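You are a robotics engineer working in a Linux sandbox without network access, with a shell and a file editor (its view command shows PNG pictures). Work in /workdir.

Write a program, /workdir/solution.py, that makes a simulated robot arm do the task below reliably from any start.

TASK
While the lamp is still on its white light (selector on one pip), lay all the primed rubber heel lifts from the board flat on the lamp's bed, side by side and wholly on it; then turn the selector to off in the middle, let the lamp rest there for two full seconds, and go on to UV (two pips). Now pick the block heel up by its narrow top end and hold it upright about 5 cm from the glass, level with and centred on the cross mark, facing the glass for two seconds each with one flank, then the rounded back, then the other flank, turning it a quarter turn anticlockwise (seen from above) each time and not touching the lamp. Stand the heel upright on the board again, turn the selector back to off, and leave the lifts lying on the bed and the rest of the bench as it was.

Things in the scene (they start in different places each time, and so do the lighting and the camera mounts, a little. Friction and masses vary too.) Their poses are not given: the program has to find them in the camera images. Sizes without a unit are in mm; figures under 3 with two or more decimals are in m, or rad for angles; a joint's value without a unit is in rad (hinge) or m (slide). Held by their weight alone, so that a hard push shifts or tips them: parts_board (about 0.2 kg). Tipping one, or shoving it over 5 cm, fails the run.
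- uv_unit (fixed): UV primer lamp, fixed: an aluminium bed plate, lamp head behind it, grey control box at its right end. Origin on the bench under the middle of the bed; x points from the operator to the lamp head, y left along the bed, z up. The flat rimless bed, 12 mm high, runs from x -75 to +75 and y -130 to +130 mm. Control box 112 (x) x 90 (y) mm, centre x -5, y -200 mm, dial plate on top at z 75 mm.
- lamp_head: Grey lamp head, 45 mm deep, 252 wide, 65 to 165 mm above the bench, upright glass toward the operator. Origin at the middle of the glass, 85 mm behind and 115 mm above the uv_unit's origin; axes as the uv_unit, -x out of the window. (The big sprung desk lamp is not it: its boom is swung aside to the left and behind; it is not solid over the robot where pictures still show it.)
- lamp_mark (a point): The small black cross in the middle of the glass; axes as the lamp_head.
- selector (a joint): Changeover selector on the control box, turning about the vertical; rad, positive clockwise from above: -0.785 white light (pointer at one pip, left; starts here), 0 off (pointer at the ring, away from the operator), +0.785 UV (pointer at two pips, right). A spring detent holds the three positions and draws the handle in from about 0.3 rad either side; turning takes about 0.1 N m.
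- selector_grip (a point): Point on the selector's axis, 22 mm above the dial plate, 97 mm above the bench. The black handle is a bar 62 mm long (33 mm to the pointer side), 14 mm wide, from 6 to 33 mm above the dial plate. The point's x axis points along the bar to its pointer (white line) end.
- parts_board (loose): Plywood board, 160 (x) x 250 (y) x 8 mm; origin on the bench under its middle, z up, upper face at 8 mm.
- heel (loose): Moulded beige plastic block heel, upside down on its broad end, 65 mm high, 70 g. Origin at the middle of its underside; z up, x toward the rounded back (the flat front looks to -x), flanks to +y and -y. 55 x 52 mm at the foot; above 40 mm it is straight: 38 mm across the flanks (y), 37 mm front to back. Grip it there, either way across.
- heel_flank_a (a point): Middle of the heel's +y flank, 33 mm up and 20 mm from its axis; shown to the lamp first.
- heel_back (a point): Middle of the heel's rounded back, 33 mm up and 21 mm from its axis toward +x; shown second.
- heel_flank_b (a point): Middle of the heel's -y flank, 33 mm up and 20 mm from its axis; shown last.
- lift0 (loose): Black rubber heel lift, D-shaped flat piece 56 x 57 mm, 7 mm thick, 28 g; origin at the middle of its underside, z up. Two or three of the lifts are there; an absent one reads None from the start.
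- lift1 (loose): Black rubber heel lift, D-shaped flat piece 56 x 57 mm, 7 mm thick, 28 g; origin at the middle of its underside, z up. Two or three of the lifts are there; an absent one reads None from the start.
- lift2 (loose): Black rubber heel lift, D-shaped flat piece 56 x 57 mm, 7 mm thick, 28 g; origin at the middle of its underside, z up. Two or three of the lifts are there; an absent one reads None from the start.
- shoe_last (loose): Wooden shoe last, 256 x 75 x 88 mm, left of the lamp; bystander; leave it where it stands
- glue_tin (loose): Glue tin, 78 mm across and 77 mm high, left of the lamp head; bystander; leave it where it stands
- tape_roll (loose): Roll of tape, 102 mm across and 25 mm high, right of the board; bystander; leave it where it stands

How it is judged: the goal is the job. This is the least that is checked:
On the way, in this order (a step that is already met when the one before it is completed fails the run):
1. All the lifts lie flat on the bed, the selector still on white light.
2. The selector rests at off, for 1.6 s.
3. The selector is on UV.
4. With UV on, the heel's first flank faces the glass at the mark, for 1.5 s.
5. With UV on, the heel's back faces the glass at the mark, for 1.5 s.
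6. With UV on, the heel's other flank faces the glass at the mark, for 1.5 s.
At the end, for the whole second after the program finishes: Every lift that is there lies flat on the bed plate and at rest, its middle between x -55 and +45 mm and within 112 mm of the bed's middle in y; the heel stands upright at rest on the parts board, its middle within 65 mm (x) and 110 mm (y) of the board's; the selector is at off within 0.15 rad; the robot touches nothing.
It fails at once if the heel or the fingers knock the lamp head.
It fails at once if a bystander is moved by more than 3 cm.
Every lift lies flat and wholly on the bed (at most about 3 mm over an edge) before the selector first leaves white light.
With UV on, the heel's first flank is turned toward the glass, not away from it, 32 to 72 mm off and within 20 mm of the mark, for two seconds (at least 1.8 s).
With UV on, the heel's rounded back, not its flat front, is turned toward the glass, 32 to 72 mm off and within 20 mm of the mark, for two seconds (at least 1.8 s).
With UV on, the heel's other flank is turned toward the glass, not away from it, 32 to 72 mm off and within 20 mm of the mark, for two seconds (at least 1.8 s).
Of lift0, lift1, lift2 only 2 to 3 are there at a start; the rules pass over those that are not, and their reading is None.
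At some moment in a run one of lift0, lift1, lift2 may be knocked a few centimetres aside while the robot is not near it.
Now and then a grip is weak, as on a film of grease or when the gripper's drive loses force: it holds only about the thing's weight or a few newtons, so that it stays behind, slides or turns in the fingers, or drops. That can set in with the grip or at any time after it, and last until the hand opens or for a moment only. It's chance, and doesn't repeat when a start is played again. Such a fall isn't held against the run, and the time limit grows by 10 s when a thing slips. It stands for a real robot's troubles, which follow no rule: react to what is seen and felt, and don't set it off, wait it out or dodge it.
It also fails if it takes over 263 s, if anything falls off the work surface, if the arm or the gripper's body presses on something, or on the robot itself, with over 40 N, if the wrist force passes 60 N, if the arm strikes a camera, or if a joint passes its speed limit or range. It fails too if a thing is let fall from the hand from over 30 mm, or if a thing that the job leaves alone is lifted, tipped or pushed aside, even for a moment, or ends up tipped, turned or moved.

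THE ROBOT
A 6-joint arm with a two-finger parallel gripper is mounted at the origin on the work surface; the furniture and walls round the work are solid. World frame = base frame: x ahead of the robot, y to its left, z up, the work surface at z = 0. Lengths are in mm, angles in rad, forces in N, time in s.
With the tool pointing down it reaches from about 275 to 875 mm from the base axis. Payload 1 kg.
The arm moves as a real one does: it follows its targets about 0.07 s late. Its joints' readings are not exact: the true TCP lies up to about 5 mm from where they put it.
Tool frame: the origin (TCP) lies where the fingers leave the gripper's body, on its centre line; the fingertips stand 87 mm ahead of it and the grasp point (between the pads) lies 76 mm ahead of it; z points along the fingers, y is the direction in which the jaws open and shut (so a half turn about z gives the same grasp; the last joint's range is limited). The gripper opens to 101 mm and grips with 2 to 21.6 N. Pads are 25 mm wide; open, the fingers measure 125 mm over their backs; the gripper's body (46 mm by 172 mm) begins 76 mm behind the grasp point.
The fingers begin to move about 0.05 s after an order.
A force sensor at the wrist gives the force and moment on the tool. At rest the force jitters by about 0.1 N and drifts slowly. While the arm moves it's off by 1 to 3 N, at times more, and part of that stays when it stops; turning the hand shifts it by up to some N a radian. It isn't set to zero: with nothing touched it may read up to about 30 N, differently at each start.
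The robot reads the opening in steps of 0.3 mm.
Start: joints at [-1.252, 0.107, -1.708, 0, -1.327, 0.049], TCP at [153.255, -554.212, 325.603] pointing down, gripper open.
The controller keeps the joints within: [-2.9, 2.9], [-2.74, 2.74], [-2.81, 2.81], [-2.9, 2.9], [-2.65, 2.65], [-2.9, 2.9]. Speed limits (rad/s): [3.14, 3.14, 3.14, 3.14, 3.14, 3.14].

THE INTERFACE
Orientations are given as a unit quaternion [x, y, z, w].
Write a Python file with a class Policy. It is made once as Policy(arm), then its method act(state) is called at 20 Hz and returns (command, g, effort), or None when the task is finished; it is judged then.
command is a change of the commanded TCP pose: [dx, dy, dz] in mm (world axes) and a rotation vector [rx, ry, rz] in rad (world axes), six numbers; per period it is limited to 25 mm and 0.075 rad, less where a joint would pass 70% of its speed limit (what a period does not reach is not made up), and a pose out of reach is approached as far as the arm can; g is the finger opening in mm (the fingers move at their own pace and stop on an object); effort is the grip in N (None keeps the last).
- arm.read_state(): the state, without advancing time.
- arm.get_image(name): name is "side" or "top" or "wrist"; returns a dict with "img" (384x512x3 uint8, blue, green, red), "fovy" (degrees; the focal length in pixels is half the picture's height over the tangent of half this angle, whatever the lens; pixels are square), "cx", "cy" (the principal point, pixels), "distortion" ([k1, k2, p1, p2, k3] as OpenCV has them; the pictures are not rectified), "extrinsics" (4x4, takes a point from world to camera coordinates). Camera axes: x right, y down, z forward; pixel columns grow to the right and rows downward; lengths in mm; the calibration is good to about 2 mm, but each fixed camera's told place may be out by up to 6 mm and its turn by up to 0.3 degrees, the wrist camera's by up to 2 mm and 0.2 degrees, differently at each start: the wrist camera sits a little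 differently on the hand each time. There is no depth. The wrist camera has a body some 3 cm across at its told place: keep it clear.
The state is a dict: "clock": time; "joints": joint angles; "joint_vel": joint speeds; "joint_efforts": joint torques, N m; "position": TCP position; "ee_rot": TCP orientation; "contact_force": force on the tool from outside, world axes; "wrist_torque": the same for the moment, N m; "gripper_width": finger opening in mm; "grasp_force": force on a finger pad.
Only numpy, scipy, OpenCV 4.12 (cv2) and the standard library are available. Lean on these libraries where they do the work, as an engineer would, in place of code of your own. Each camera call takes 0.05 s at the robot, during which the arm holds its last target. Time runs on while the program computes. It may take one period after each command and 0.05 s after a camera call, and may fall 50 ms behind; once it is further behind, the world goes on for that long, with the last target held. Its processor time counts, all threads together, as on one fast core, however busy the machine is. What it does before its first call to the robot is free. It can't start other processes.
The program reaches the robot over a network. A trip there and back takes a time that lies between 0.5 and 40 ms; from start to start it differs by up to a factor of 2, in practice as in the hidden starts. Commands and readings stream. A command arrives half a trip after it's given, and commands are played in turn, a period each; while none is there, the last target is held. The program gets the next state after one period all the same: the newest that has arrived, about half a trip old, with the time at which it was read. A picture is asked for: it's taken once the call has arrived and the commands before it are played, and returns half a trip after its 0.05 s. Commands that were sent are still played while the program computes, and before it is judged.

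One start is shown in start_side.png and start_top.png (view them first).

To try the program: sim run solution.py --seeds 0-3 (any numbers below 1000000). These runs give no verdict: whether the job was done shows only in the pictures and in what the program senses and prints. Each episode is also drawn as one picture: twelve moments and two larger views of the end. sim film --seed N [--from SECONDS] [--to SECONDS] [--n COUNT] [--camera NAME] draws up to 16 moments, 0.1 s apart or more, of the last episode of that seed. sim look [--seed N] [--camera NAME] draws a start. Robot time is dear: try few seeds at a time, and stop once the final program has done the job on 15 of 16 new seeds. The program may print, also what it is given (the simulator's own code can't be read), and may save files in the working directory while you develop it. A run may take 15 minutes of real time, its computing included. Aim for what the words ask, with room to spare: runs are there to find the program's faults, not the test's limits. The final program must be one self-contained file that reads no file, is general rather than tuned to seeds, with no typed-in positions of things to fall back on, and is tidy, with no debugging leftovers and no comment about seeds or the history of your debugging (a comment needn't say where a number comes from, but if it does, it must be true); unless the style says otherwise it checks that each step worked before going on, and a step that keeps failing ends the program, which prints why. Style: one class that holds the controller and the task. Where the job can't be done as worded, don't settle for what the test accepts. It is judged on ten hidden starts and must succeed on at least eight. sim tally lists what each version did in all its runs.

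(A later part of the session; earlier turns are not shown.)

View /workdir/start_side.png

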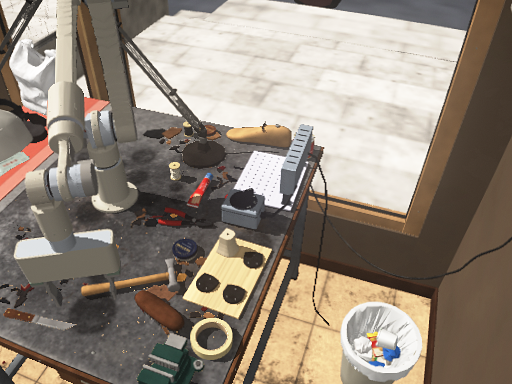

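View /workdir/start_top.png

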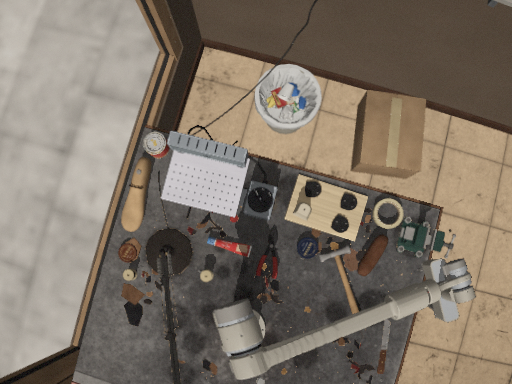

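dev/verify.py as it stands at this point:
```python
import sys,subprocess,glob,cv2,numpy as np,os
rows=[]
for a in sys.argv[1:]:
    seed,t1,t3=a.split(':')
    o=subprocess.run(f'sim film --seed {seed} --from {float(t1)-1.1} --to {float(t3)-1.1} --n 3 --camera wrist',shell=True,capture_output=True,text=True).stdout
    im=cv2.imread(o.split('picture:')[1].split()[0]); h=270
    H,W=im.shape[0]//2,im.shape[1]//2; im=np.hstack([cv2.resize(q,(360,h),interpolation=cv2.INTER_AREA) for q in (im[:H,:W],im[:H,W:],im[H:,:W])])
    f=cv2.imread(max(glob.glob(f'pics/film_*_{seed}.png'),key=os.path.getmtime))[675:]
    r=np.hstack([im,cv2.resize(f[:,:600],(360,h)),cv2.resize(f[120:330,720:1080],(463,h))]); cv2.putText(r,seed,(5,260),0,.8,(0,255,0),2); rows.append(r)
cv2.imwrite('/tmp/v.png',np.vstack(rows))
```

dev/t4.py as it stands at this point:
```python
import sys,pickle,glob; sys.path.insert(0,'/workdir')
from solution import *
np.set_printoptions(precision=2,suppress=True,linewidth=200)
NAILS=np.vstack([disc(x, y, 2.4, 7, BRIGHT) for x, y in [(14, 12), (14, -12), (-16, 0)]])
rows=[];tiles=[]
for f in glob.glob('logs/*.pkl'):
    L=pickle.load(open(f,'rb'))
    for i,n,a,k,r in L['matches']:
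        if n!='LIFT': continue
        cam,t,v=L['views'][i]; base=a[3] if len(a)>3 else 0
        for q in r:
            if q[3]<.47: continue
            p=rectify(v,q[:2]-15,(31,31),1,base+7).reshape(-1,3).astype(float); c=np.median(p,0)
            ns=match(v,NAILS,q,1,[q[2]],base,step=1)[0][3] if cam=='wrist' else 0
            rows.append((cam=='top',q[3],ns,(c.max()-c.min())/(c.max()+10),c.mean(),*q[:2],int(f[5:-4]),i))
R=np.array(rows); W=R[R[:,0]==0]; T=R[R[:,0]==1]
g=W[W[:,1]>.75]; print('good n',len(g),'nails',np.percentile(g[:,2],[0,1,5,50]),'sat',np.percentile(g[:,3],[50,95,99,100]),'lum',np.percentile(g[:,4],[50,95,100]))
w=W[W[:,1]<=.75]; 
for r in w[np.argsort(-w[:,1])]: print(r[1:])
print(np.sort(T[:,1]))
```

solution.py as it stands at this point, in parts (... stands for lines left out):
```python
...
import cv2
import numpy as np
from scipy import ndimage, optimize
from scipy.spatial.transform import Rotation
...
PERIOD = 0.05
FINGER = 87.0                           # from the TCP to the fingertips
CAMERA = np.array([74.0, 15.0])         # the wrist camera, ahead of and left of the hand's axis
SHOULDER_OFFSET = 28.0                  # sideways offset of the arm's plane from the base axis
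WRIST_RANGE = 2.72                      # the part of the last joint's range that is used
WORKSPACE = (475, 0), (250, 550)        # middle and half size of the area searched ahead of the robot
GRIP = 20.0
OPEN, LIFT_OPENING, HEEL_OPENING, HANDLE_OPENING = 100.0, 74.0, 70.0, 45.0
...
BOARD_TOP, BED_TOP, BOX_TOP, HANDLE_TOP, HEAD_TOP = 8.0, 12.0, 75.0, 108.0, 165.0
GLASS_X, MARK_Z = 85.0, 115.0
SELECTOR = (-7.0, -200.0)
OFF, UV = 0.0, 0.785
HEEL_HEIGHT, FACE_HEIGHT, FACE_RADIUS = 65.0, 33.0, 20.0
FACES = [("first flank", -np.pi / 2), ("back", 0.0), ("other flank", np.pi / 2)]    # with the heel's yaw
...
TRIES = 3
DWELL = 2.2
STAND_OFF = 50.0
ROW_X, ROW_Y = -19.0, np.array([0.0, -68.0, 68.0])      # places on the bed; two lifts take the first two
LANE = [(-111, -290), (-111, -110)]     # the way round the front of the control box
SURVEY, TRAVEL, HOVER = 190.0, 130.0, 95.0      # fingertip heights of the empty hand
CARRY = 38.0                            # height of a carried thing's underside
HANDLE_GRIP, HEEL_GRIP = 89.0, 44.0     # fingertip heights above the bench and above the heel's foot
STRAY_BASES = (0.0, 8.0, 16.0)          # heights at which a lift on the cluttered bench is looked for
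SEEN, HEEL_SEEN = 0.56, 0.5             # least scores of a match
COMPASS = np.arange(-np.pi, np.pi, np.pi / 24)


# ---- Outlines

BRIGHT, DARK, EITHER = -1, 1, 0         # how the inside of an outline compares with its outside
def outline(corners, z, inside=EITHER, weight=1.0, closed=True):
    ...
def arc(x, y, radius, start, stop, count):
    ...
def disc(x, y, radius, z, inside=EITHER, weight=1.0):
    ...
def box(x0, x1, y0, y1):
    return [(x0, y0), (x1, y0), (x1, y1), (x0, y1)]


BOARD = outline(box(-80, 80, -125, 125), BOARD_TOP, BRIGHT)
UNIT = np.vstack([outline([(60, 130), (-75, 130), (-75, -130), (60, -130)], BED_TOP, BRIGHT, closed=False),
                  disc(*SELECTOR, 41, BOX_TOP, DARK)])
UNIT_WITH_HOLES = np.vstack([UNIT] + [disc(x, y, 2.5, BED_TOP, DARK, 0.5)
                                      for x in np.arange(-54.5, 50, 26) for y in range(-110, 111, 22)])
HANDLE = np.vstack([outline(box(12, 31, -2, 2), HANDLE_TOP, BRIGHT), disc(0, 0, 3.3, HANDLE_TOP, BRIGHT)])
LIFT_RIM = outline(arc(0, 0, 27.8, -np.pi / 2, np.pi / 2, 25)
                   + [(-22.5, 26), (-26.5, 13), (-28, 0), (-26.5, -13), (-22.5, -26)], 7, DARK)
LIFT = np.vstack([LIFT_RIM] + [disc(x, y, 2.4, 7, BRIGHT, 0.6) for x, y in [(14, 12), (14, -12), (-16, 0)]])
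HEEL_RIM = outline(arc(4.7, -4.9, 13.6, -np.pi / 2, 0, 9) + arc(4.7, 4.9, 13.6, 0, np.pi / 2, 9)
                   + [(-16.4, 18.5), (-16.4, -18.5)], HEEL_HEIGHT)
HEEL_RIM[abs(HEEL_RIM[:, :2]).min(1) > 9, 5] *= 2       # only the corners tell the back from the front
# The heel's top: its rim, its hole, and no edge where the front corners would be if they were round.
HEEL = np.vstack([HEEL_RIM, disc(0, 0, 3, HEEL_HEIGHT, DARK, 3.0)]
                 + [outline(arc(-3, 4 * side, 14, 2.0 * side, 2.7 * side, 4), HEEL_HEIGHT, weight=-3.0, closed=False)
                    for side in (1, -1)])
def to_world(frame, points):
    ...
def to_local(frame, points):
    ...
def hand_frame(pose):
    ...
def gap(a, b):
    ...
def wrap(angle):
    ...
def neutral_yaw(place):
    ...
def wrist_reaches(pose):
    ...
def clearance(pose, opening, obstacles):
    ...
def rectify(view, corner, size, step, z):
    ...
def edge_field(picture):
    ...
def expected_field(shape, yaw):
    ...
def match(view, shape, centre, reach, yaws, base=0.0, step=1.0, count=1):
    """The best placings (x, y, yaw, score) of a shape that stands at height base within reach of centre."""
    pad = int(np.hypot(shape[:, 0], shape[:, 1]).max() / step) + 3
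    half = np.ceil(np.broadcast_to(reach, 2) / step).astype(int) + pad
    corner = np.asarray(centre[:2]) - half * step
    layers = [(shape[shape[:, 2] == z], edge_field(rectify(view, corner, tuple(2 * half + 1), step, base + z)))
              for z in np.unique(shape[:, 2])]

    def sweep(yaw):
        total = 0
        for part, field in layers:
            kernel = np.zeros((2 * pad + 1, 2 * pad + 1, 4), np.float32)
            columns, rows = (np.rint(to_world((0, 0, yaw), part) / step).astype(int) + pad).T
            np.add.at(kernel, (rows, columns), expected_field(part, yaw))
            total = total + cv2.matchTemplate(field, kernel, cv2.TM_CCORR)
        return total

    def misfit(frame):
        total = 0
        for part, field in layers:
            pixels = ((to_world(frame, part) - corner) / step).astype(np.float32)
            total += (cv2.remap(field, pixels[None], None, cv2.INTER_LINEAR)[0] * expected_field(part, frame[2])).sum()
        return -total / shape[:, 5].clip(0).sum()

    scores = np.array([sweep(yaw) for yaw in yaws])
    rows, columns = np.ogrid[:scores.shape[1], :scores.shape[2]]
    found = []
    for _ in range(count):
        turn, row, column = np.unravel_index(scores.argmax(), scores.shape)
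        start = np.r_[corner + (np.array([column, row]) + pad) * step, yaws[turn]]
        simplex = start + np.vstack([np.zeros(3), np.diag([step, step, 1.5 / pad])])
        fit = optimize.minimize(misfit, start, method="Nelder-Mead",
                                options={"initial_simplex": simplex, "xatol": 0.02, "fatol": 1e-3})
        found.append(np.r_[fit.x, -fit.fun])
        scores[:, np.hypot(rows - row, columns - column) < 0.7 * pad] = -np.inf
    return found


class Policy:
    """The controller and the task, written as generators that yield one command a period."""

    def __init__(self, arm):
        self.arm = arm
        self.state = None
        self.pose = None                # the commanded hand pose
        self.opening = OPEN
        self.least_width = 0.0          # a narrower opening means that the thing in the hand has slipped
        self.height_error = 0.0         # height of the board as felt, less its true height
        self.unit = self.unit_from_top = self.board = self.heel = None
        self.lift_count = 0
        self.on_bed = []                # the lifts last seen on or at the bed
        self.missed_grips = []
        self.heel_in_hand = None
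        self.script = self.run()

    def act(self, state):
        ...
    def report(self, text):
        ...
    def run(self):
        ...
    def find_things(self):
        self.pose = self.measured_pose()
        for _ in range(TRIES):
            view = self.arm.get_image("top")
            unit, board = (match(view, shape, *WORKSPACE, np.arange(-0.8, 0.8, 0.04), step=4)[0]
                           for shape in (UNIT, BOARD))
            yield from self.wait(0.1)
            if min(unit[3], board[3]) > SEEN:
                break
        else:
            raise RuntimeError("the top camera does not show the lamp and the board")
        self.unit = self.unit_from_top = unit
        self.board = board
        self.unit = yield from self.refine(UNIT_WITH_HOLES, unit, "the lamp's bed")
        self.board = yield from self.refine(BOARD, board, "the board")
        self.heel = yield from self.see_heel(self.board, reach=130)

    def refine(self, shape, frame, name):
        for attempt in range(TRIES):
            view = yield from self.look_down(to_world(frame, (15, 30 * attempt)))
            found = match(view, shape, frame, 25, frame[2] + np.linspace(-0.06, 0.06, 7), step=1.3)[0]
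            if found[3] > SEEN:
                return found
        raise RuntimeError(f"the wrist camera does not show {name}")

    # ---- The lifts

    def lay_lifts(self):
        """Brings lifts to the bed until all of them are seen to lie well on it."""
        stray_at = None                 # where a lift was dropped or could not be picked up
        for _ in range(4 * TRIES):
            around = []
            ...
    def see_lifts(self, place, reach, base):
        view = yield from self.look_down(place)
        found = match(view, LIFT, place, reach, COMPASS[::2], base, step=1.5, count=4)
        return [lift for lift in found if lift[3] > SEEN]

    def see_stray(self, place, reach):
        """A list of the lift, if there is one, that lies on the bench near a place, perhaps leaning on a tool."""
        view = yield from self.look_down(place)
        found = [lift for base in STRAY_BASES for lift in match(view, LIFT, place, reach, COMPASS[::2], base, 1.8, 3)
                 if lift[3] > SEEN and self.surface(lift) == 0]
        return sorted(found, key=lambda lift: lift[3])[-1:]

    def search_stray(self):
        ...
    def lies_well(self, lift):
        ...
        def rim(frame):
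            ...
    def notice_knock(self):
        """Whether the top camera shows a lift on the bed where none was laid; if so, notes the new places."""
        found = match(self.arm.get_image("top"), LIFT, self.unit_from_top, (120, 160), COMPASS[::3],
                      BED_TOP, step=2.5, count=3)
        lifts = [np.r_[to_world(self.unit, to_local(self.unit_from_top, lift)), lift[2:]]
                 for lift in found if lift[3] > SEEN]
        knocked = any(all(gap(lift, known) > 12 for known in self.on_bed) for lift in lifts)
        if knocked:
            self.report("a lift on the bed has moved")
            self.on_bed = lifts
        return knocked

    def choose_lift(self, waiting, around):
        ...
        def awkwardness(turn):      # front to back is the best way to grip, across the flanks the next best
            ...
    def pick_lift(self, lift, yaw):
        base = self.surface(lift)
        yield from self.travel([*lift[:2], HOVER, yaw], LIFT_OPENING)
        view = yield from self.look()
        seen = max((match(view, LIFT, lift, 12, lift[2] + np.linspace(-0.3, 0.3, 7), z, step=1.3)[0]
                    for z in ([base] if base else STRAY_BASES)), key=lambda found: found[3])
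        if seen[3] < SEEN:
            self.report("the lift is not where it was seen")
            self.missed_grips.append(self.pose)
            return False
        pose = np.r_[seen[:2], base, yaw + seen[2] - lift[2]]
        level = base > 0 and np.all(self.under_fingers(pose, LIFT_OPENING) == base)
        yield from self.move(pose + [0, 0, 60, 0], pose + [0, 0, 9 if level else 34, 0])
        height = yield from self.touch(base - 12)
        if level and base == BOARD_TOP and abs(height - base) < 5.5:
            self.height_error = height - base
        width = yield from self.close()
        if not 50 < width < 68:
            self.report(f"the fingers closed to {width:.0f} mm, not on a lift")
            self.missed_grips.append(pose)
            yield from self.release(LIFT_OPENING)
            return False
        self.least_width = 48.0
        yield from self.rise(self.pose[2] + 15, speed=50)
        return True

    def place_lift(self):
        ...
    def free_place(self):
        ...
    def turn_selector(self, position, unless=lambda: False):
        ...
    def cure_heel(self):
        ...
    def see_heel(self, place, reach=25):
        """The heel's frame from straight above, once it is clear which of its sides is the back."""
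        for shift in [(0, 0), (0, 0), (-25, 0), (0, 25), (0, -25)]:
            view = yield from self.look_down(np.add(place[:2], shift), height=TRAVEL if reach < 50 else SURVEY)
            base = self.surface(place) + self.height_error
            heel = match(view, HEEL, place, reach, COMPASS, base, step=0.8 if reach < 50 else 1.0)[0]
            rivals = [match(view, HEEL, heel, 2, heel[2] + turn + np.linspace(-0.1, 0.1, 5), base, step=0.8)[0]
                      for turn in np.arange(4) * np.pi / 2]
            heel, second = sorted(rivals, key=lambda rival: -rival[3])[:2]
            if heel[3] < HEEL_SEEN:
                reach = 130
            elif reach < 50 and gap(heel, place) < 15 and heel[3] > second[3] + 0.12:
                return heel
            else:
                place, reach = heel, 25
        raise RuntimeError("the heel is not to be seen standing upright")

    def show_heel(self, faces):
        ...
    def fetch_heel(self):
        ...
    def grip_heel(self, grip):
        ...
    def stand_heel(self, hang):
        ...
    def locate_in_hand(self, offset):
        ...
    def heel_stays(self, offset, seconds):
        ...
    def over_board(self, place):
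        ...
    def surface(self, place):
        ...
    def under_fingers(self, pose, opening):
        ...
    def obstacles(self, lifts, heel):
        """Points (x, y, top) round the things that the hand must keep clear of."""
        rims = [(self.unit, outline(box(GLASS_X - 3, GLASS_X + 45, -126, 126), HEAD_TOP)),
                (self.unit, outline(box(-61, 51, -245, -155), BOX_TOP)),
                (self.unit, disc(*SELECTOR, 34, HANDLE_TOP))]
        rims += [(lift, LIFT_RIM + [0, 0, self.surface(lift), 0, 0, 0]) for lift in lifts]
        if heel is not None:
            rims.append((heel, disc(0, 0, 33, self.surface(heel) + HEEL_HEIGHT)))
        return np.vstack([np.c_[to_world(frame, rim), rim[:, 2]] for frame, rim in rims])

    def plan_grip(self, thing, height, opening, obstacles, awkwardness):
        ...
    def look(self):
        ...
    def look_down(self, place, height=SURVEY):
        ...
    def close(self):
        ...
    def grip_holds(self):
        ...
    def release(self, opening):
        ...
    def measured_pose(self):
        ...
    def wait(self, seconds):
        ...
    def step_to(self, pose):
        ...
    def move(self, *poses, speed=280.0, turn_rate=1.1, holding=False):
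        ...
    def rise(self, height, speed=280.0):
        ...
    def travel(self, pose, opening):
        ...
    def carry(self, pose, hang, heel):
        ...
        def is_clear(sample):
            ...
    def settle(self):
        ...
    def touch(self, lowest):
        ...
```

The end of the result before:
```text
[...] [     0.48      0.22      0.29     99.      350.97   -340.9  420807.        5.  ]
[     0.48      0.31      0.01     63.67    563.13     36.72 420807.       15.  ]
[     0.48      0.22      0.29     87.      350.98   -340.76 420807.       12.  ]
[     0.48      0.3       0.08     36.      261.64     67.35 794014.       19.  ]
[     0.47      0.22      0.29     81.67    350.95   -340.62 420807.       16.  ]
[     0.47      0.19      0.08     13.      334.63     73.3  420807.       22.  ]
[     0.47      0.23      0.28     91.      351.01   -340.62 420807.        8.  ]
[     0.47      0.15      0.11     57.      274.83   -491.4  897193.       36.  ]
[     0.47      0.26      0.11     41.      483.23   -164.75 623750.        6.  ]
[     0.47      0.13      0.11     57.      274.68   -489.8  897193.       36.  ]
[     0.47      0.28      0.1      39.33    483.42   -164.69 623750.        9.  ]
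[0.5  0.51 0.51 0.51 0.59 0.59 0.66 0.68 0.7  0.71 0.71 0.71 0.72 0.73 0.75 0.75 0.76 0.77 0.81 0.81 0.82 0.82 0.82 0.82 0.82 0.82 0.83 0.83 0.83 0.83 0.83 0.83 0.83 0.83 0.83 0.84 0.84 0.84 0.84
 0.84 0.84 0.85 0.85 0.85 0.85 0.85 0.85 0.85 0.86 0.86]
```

```bash
cd /workdir; python3 - <<'E'
s=open('solution.py').read()
def rep(a,b):
    global s
    assert s.count(a)==1,(s.count(a),a); s=s.replace(a,b)
rep('''LIFT = np.vstack([LIFT_RIM] + [disc(x, y, 2.4, 7, BRIGHT, 0.6) for x, y in [(14, 12), (14, -12), (-16, 0)]])
''','''LIFT_NAILS = np.vstack([disc(x, y, 2.4, 7, BRIGHT, 0.6) for x, y in [(14, 12), (14, -12), (-16, 0)]])
LIFT = np.vstack([LIFT_RIM, LIFT_NAILS])
''')
rep('''SEEN, HEEL_SEEN = 0.56, 0.5             # least scores of a match''','''FAINT, SEEN, CERTAIN = 0.5, 0.6, 0.72   # scores of a match''')
rep('heel[3] < HEEL_SEEN','heel[3] < FAINT')
rep('''    return found


class Policy''','''    return found


def match_lifts(view, centre, reach, yaws, bases, count):
    """The lifts in a wrist picture, best first; a faint outline counts only if it has a lift's three nails."""
    lifts = [lift for base in bases for lift in match(view, LIFT, centre, reach, yaws, base, 1.5, count)
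             if lift[3] > CERTAIN or lift[3] > FAINT and match(view, LIFT_NAILS, lift, 1, [lift[2]], base)[0][3] > SEEN]
    return sorted(lifts, key=lambda lift: -lift[3])


class Policy''')
rep('''        found = match(view, LIFT, place, reach, COMPASS[::2], base, step=1.5, count=4)
        return [lift for lift in found if lift[3] > SEEN]
''','''        return match_lifts(view, place, reach, COMPASS[::2], [base], 4)
''')
rep('''        found = [lift for base in STRAY_BASES for lift in match(view, LIFT, place, reach, COMPASS[::2], base, 1.8, 3)
                 if lift[3] > SEEN and self.surface(lift) == 0]
        return sorted(found, key=lambda lift: lift[3])[-1:]
''','''        found = match_lifts(view, place, reach, COMPASS[::2], STRAY_BASES, 3)
        return [lift for lift in found if self.surface(lift) == 0][:1]
''')
rep('''                 for lift in found if lift[3] > SEEN]
        knocked''','''                 for lift in found if lift[3] > SEEN]
        lifts = [lift for lift in lifts if np.all(abs(to_local(self.unit, lift) - (-20, 0)) < (85, 145))]
        knocked''')
rep('''        seen = max((match(view, LIFT, lift, 12, lift[2] + np.linspace(-0.3, 0.3, 7), z, step=1.3)[0]
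                    for z in ([base] if base else STRAY_BASES)), key=lambda found: found[3])
        if seen[3] < SEEN:
''','''        seen = match_lifts(view, lift, 12, lift[2] + np.linspace(-0.3, 0.3, 7), [base] if base else STRAY_BASES, 1)
        if not seen:
''')
rep("pose = np.r_[seen[:2], base, yaw + seen[2] - lift[2]]","pose = np.r_[seen[0][:2], base, yaw + seen[0][2] - lift[2]]")
open('solution.py','w').write(s)
E
awk 'length>120' solution.py; cd dev; cat > t5.py <<'E'
import sys,pickle,glob; sys.path.insert(0,'/workdir')
from solution import *
np.set_printoptions(precision=2,suppress=True,linewidth=200)
sc={}
n=0
for f in glob.glob('logs/*.pkl'):
    L=pickle.load(open(f,'rb')); seen=set()
    for i,nm,a,k,r in L['matches']:
        cam,t,v=L['views'][i]
        if nm!='LIFT':
            if not(nm=='HEEL' and (i in seen or '192332' in f)): sc.setdefault((nm,cam,'hand' if nm=='HEEL' and np.all(np.array(a[1])<15) else ''),[]).append(r[0][3])
            seen.add(i); continue
        if cam!='wrist' or not any(.47<q[3]<.75 for q in r): continue
        new=match_lifts(v,a[0],a[1],a[2],[a[3]],len(r)); n+=1
        w=[q for q in new if q[3]<.72]
        if w: print(f,i,*w)
print(n)
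for k,v in sc.items(): print(k,len(v),np.sort(v)[:14])
E
python3 t5.py
```

```text
logs/823719.pkl 8 [ 348.08 -112.22   -2.26    0.59]
logs/420807.pkl 19 [323.55  67.95   2.98   0.69]
logs/420807.pkl 20 [327.31  67.03   2.99   0.6 ]
logs/420807.pkl 21 [325.63  73.14  -3.29   0.66]
logs/420807.pkl 22 [326.87  73.47   2.96   0.67]
logs/420807.pkl 22 [329.14  73.5    2.98   0.61]
logs/314338.pkl 7 [304.71 -48.07  -1.18   0.69]
logs/314338.pkl 7 [304.89 -47.13  -1.18   0.71]
logs/314338.pkl 8 [303.13 -47.85  -1.16   0.6 ]
logs/314338.pkl 8 [305.23 -47.04  -1.15   0.69]
logs/314338.pkl 10 [303.51 -35.1   -1.1    0.53]
logs/314338.pkl 10 [304.05 -35.47  -1.06   0.68]
48
('UNIT', 'top', '') 16 [0.81 0.81 0.82 0.83 0.83 0.83 0.83 0.84 0.84 0.84 0.84 0.84 0.84 0.85]
('BOARD', 'top', '') 16 [0.85 0.86 0.87 0.87 0.88 0.88 0.88 0.88 0.89 0.89 0.89 0.89 0.89 0.9 ]
('UNIT_WITH_HOLES', 'wrist', '') 11 [0.7  0.71 0.73 0.74 0.74 0.74 0.75 0.75 0.76 0.76 0.78]
('BOARD', 'wrist', '') 16 [0.68 0.72 0.72 0.73 0.76 0.81 0.83 0.83 0.85 0.85 0.85 0.85 0.87 0.88]
('HEEL', 'wrist', '') 87 [0.25 0.25 0.27 0.29 0.3  0.34 0.35 0.36 0.39 0.39 0.4  0.4  0.4  0.41]
('UNIT_CLOSE', 'wrist', '') 5 [0.72 0.72 0.77 0.78 0.78]
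('HANDLE', 'wrist', '') 76 [0.81 0.81 0.81 0.81 0.81 0.81 0.81 0.81 0.82 0.82 0.82 0.82 0.82 0.82]
('HEEL', 'wrist', 'hand') 268 [0.27 0.28 0.3  0.33 0.33 0.35 0.47 0.65 0.65 0.65 0.65 0.65 0.65 0.65]
```

```bash
cd /workdir; python3 - <<'E'
s=open('solution.py').read()
a='''            if found[3] > SEEN:
                return found'''
assert s.count(a)==1
open('solution.py','w').write(s.replace(a,a.replace('SEEN','FAINT')))
import pickle,glob,numpy as np
nad=[]
for f in glob.glob('dev/logs/*.pkl'):
    if '192332' in f: continue
    L=pickle.load(open(f,'rb')); by={}
    for i,nm,a,k,r in L['matches']:
        if nm=='HEEL': by.setdefault(i,[]).append((a[1],r[0][3]))
    for i,m in by.items():
        if len(m)==1 and m[0][0]==12 and m[0][1]<.64: print(f,i,round(L['views'][i][1],1),m)
        if len(m)==5:
            s=sorted([x[1] for x in m[1:]])[::-1]
            if s[0]>.45: nad.append((round(s[0],2),round(s[0]-s[1],2),m[0][0]))
print(sorted(nad))
E
sim run solution.py --seeds 110,200-202; sim run solution.py --seeds 203-206
```

```text
dev/logs/965624.pkl 32 98.1 [(12, np.float64(0.27815697285892177))]
dev/logs/724682.pkl 19 69.6 [(12, np.float64(0.4666085316544246))]
dev/logs/420807.pkl 37 119.5 [(12, np.float64(0.29859570762628507))]
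dev/logs/342308.pkl 29 105.7 [(12, np.float64(0.34771751519569966))]
dev/logs/297207.pkl 34 90.5 [(12, np.float64(0.3319258384828967))]
[(np.float64(0.64), np.float64(0.19), 25), (np.float64(0.66), np.float64(0.21), 25), (np.float64(0.66), np.float64(0.22), 130), (np.float64(0.68), np.float64(0.26), 130), (np.float64(0.69), np.float64(0.3), 130), (np.float64(0.7), np.float64(0.25), 25), (np.float64(0.7), np.float64(0.25), 130), (np.float64(0.7), np.float64(0.32), 130), (np.float64(0.71), np.float64(0.23), 130), (np.float64(0.71), np.float64(0.3), 130), (np.float64(0.73), np.float64(0.25), 130), (np.float64(0.74), np.float64(0.27), 25), (np.float64(0.74), np.float64(0.29), 130), (np.float64(0.74), np.float64(0.31), 130), (np.float64(0.75), np.float64(0.32), 130), (np.float64(0.76), np.float64(0.27), 25), (np.float64(0.77), np.float64(0.28), 25), (np.float64(0.77), np.float64(0.3), 25), (np.float64(0.77), np.float64(0.31), 25), (np.float64(0.77), np.float64(0.35), 130), (np.float64(0.78), np.float64(0.27), 25), (np.float64(0.79), np.float64(0.28), 25), (np.float64(0.8), np.float64(0.3), 25), (np.float64(0.8), np.float64(0.33), 25), (np.float64(0.81), np.float64(0.3), 25), (np.float64(0.81), np.float64(0.3), 25), (np.float64(0.81), np.float64(0.31), 25), (np.float64(0.81), np.float64(0.31), 25), (np.float64(0.81), np.float64(0.31), 25), (np.float64(0.81), np.float64(0.31), 25), (np.float64(0.81), np.float64(0.31), 25), (np.float64(0.81), np.float64(0.33), 25), (np.float64(0.82), np.float64(0.29), 25), (np.float64(0.83), np.float64(0.3), 25), (np.float64(0.83), np.float64(0.31), 25), (np.float64(0.83), np.float64(0.34), 25), (np.float64(0.83), np.float64(0.36), 25), (np.float64(0.84), np.float64(0.32), 25), (np.float64(0.84), np.float64(0.34), 25), (np.float64(0.84), np.float64(0.36), 25), (np.float64(0.85), np.float64(0.33), 25), (np.float64(0.85), np.float64(0.34), 25), (np.float64(0.85), np.float64(0.34), 25), (np.float64(0.85), np.float64(0.35), 25), (np.float64(0.86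), np.float64(0.34), 25), (np.float64(0.86), np.float64(0.36), 25)]
seed 110: ran (124.06 s, 3.82 s of it while the program computed)
  peaks (forces smoothed over 0.04 s; joint_speed as a share of its limit): {'wrist_N': 6.06, 'joint_speed': 0.55}
  printed:
     41.8 s  2 lifts lie on the bed
     46.9 s  a lift on the bed has moved
     49.2 s  2 lifts lie on the bed
     58.2 s  the selector stands at 0.00 rad
     67.8 s  the selector stands at 0.79 rad
     74.9 s  the heel slipped
     93.1 s  the heel's first flank has faced the glass
     97.8 s  the heel's back has faced the glass
    102.4 s  the heel's other flank has faced the glass
    112.4 s  the heel stands on the board
    121.1 s  the selector stands at 0.00 rad
    122.6 s  2 lifts lie on the bed
    122.6 s  finished
seed 200: ran (112.35 s, 3.62 s of it while the program computed)
  peaks (forces smoothed over 0.04 s; joint_speed as a share of its limit): {'wrist_N': 6.12, 'joint_speed': 0.39}
  printed:
     43.0 s  2 lifts lie on the bed
     51.2 s  the selector stands at 0.00 rad
     60.4 s  the selector stands at 0.79 rad
     66.4 s  the heel slipped
     81.7 s  the heel's first flank has faced the glass
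     86.4 s  the heel's back has faced the glass
     91.1 s  the heel's other flank has faced the glass
    100.6 s  the heel stands on the board
    108.9 s  the selector stands at 0.01 rad
    110.8 s  2 lifts lie on the bed
    110.8 s  finished
seed 201: ran (134.82 s, 3.98 s of it while the program computed)
  peaks (forces smoothed over 0.04 s; joint_speed as a share of its limit): {'wrist_N': 5.58, 'joint_speed': 0.42}
  printed:
     34.8 s  the fingers closed to 0 mm, not on a lift
     49.7 s  the lift slipped out of the fingers
     73.3 s  2 lifts lie on the bed
     82.0 s  the selector stands at -0.00 rad
     91.6 s  the selector stands at 0.79 rad
    104.1 s  the heel's first flank has faced the glass
    108.8 s  the heel's back has faced the glass
    113.4 s  the heel's other flank has faced the glass
    123.1 s  the heel stands on the board
    131.4 s  the selector stands at -0.00 rad
    133.4 s  2 lifts lie on the bed
    133.4 s  finished
seed 202: ran (138.3 s, 3.38 s of it while the program computed)
  peaks (forces smoothed over 0.04 s; joint_speed as a share of its limit): {'wrist_N': 6.99, 'joint_speed': 0.41}
  printed:
     35.9 s  a lift on the bed has moved
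     76.1 s  3 lifts lie on the bed
     84.8 s  the selector stands at 0.00 rad
     94.4 s  the selector stands at 0.79 rad
    107.3 s  the heel's first flank has faced the glass
    112.0 s  the heel's back has faced the glass
    116.7 s  the heel's other flank has faced the glass
    126.7 s  the heel stands on the board
    135.3 s  the selector stands at -0.00 rad
    136.8 s  3 lifts lie on the bed
    136.8 s  finished
seed 110 drawn, picture: /workdir/pics/film_39_110.png
seed 200 drawn, picture: /workdir/pics/film_39_200.png
seed 201 drawn, picture: /workdir/pics/film_39_201.png
seed 202 drawn, picture: /workdir/pics/film_39_202.png
4 run
seed 203: ran (124.21 s, 3.67 s of it while the program computed)
  peaks (forces smoothed over 0.04 s; joint_speed as a share of its limit): {'wrist_N': 5.24, 'joint_speed': 0.43}
  printed:
     62.9 s  3 lifts lie on the bed
     71.1 s  the selector stands at 0.01 rad
     80.3 s  the selector stands at 0.79 rad
     93.4 s  the heel's first flank has faced the glass
     98.1 s  the heel's back has faced the glass
    102.7 s  the heel's other flank has faced the glass
    112.5 s  the heel stands on the board
    120.8 s  the selector stands at 0.01 rad
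    122.7 s  3 lifts lie on the bed
    122.7 s  finished
seed 204: ran (125.32 s, 4.41 s of it while the program computed)
  peaks (forces smoothed over 0.04 s; joint_speed as a share of its limit): {'wrist_N': 6.54, 'joint_speed': 0.37}
  printed:
     60.7 s  3 lifts lie on the bed
     69.0 s  the selector stands at -0.00 rad
     78.2 s  the selector stands at 0.79 rad
     92.4 s  the heel's first flank has faced the glass
     97.1 s  the heel's back has faced the glass
    101.8 s  the heel's other flank has faced the glass
    113.7 s  the heel stands on the board
    122.4 s  the selector stands at -0.00 rad
    123.8 s  3 lifts lie on the bed
    123.8 s  finished
seed 205: ran (123.32 s, 4.14 s of it while the program computed)
  peaks (forces smoothed over 0.04 s; joint_speed as a share of its limit): {'wrist_N': 6.96, 'joint_speed': 0.47}
  printed:
     60.4 s  3 lifts lie on the bed
     69.0 s  the selector stands at 0.01 rad
     78.6 s  the selector stands at 0.79 rad
     92.2 s  the heel's first flank has faced the glass
     96.8 s  the heel's back has faced the glass
    101.5 s  the heel's other flank has faced the glass
    111.6 s  the heel stands on the board
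    120.3 s  the selector stands at 0.00 rad
    121.8 s  3 lifts lie on the bed
    121.8 s  finished
seed 206: ran (118.7 s, 3.48 s of it while the program computed)
  peaks (forces smoothed over 0.04 s; joint_speed as a share of its limit): {'wrist_N': 6.18, 'joint_speed': 0.44}
  printed:
     42.6 s  2 lifts lie on the bed
     51.4 s  the selector stands at -0.01 rad
     61.0 s  the selector stands at 0.79 rad
     72.8 s  the heel's first flank has faced the glass
     77.5 s  the heel's back has faced the glass
     82.2 s  the heel's other flank has faced the glass
     91.7 s  the heel stands on the board
     99.8 s  the selector stands at -0.00 rad
    117.2 s  2 lifts lie on the bed
    117.2 s  finished
seed 203 drawn, picture: /workdir/pics/film_43_203.png
seed 204 drawn, picture: /workdir/pics/film_43_204.png
seed 205 drawn, picture: /workdir/pics/film_43_205.png
seed 206 drawn, picture: /workdir/pics/film_43_206.png
4 run
```

```bash
cd /workdir; python3 dev/verify.py 200:81.7:91.1 201:104.1:113.4 202:107.3:116.7 203:93.4:102.7 204:92.4:101.8 205:92.2:101.5 206:72.8:82.2; sim film --seed 201 --from 29 --to 51.5 --n 16 --camera wrist | sed 's/picture: //' | xargs -I{} cp {} /tmp/v2.png
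```

View /tmp/v.png

View /tmp/v2.png

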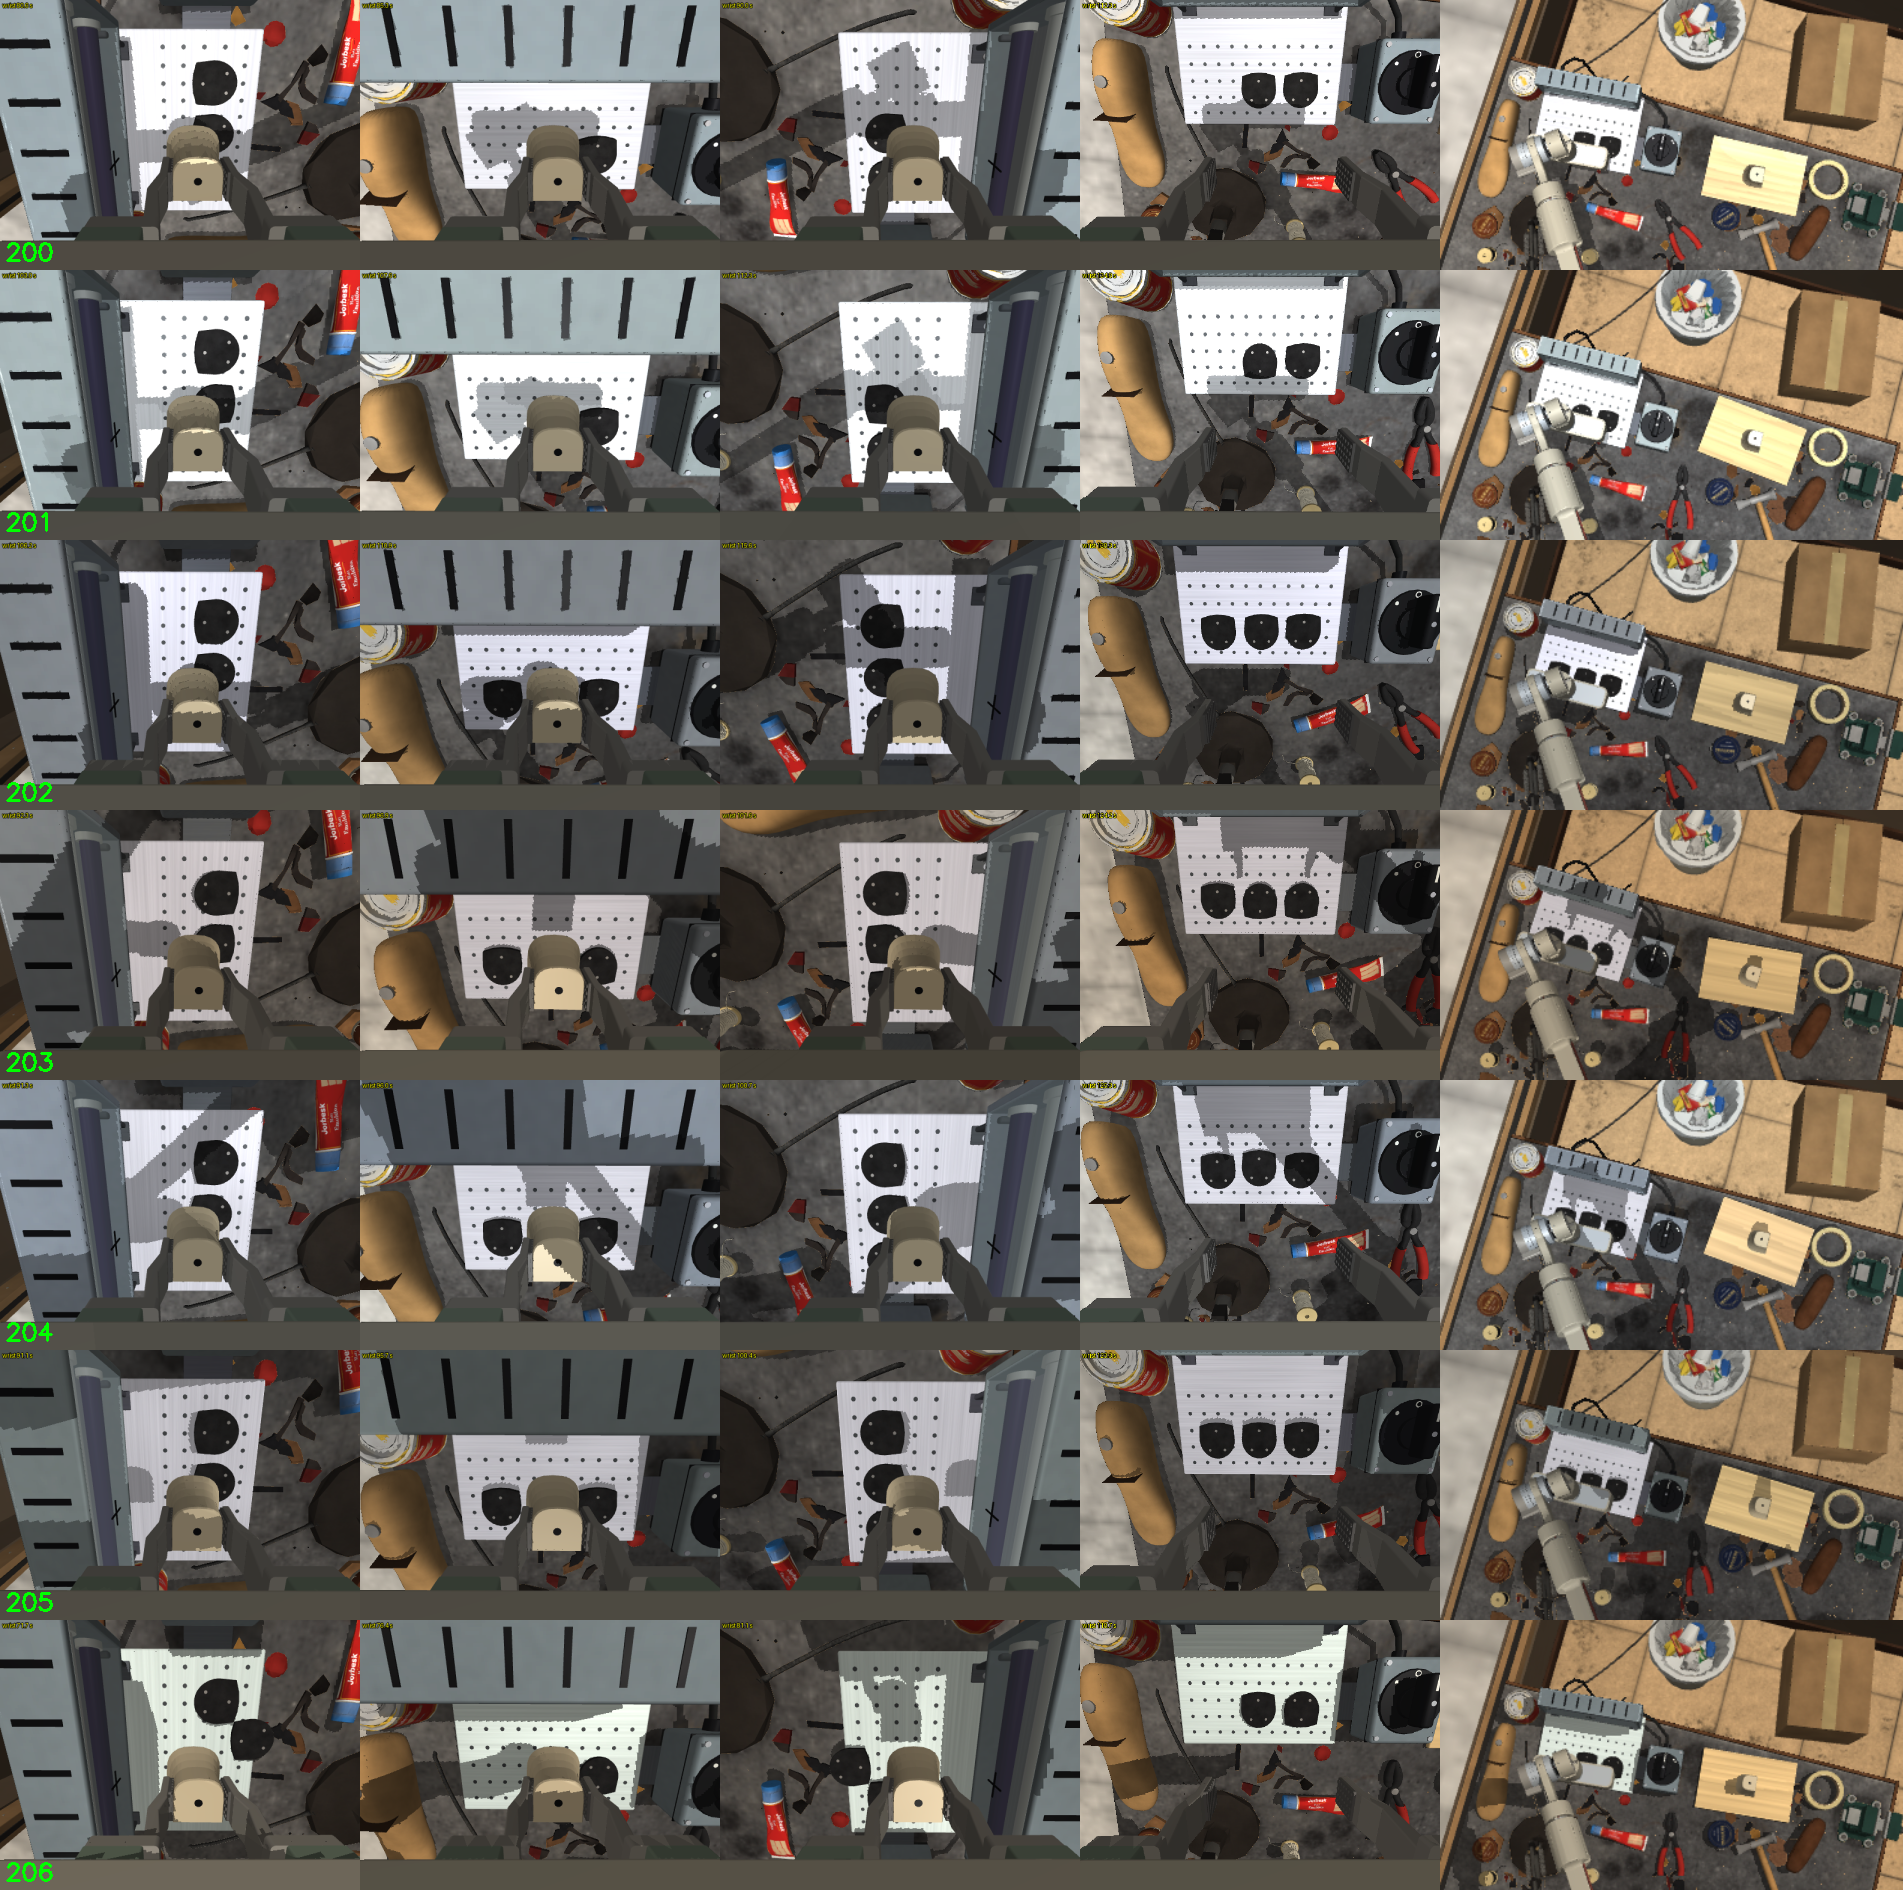

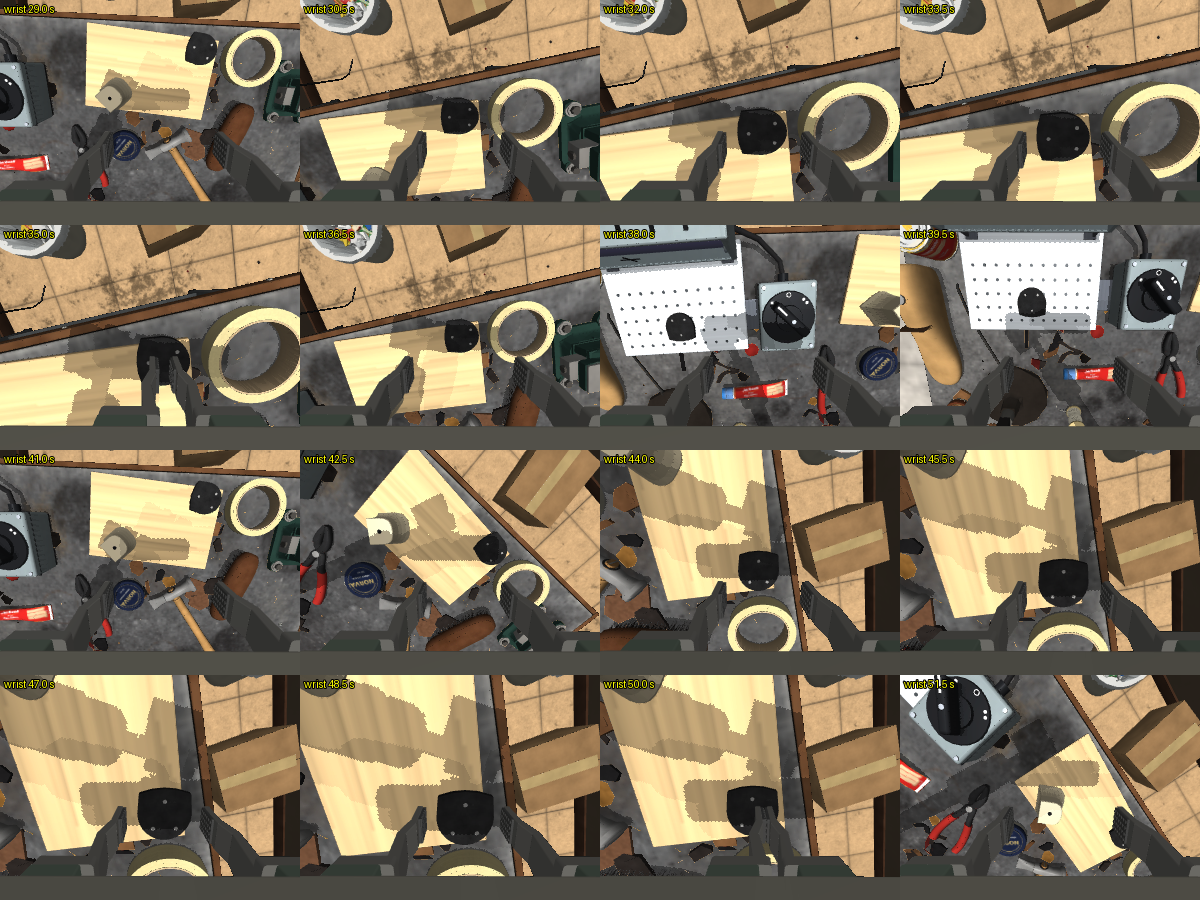

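```bash
cd /workdir; sim film --seed 206 --from 42 --to 72 --n 16 --camera top | sed 's/picture: //' | xargs -I{} cp {} /tmp/v2.png; python3 - <<'E'
s=open('solution.py').read()
def rep(a,b):
    global s
    assert s.count(a)==1,(s.count(a),a); s=s.replace(a,b)
rep('''HANDLE = np''','''TAPE = np.vstack([disc(0, 0, 51, 25, BRIGHT), disc(0, 0, 38, 25, DARK)])
HANDLE = np''')
rep('self.board = self.heel = None','self.board = self.heel = self.tape = None')
rep('''        self.heel = yield from self.see_heel(self.board, reach=130)
''','''        self.heel = yield from self.see_heel(self.board, reach=130)
        tape = match(view, TAPE, board, 260, [0.0], step=3)[0]
        if tape[3] > FAINT:             # it can lie so near the board that it is in the way of a finger
            self.tape = np.r_[to_world(self.board, to_local(board, tape)), 0.0]
''')
rep('''        if heel is not None:
            rims''','''        if self.tape is not None:
            rims.append((self.tape, TAPE))
        if heel is not None:
            rims''')
open('solution.py','w').write(s)
import importlib,solution as S,pickle,glob,numpy as np
np.set_printoptions(precision=2,suppress=True)
for f in glob.glob('dev/logs/*.pkl'):
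    L=pickle.load(open(f,'rb')); b=[m[4][0] for m in L['matches'] if m[1]=='BOARD'][0]
    r=S.match(L['views'][0][2],S.TAPE,b,260,[0.],step=3,count=2); print(S.to_local(b,r[0]),r[0][3].round(2),r[1][3].round(2))
E
```

View /tmp/v2.png

```text
[   6.15 -181.9 ] 0.87 0.39
[  36.91 -198.2 ] 0.9 0.34
[  59.24 -177.13] 0.89 0.31
[  30.53 -203.98] 0.91 0.32
[  34.57 -198.23] 0.85 0.34
[  36.78 -180.46] 0.88 0.39
[  29.05 -217.7 ] 0.9 0.38
[  37.06 -194.3 ] 0.91 0.32
[  38.4 -188.8] 0.89 0.33
[  36.08 -183.83] 0.91 0.39
[  50.88 -207.39] 0.91 0.36
[  42.68 -192.87] 0.9 0.38
[  49.66 -211.52] 0.91 0.36
[  53.8  -178.84] 0.89 0.31
[  25.43 -183.39] 0.89 0.35
[  49.2  -197.88] 0.9 0.36
```

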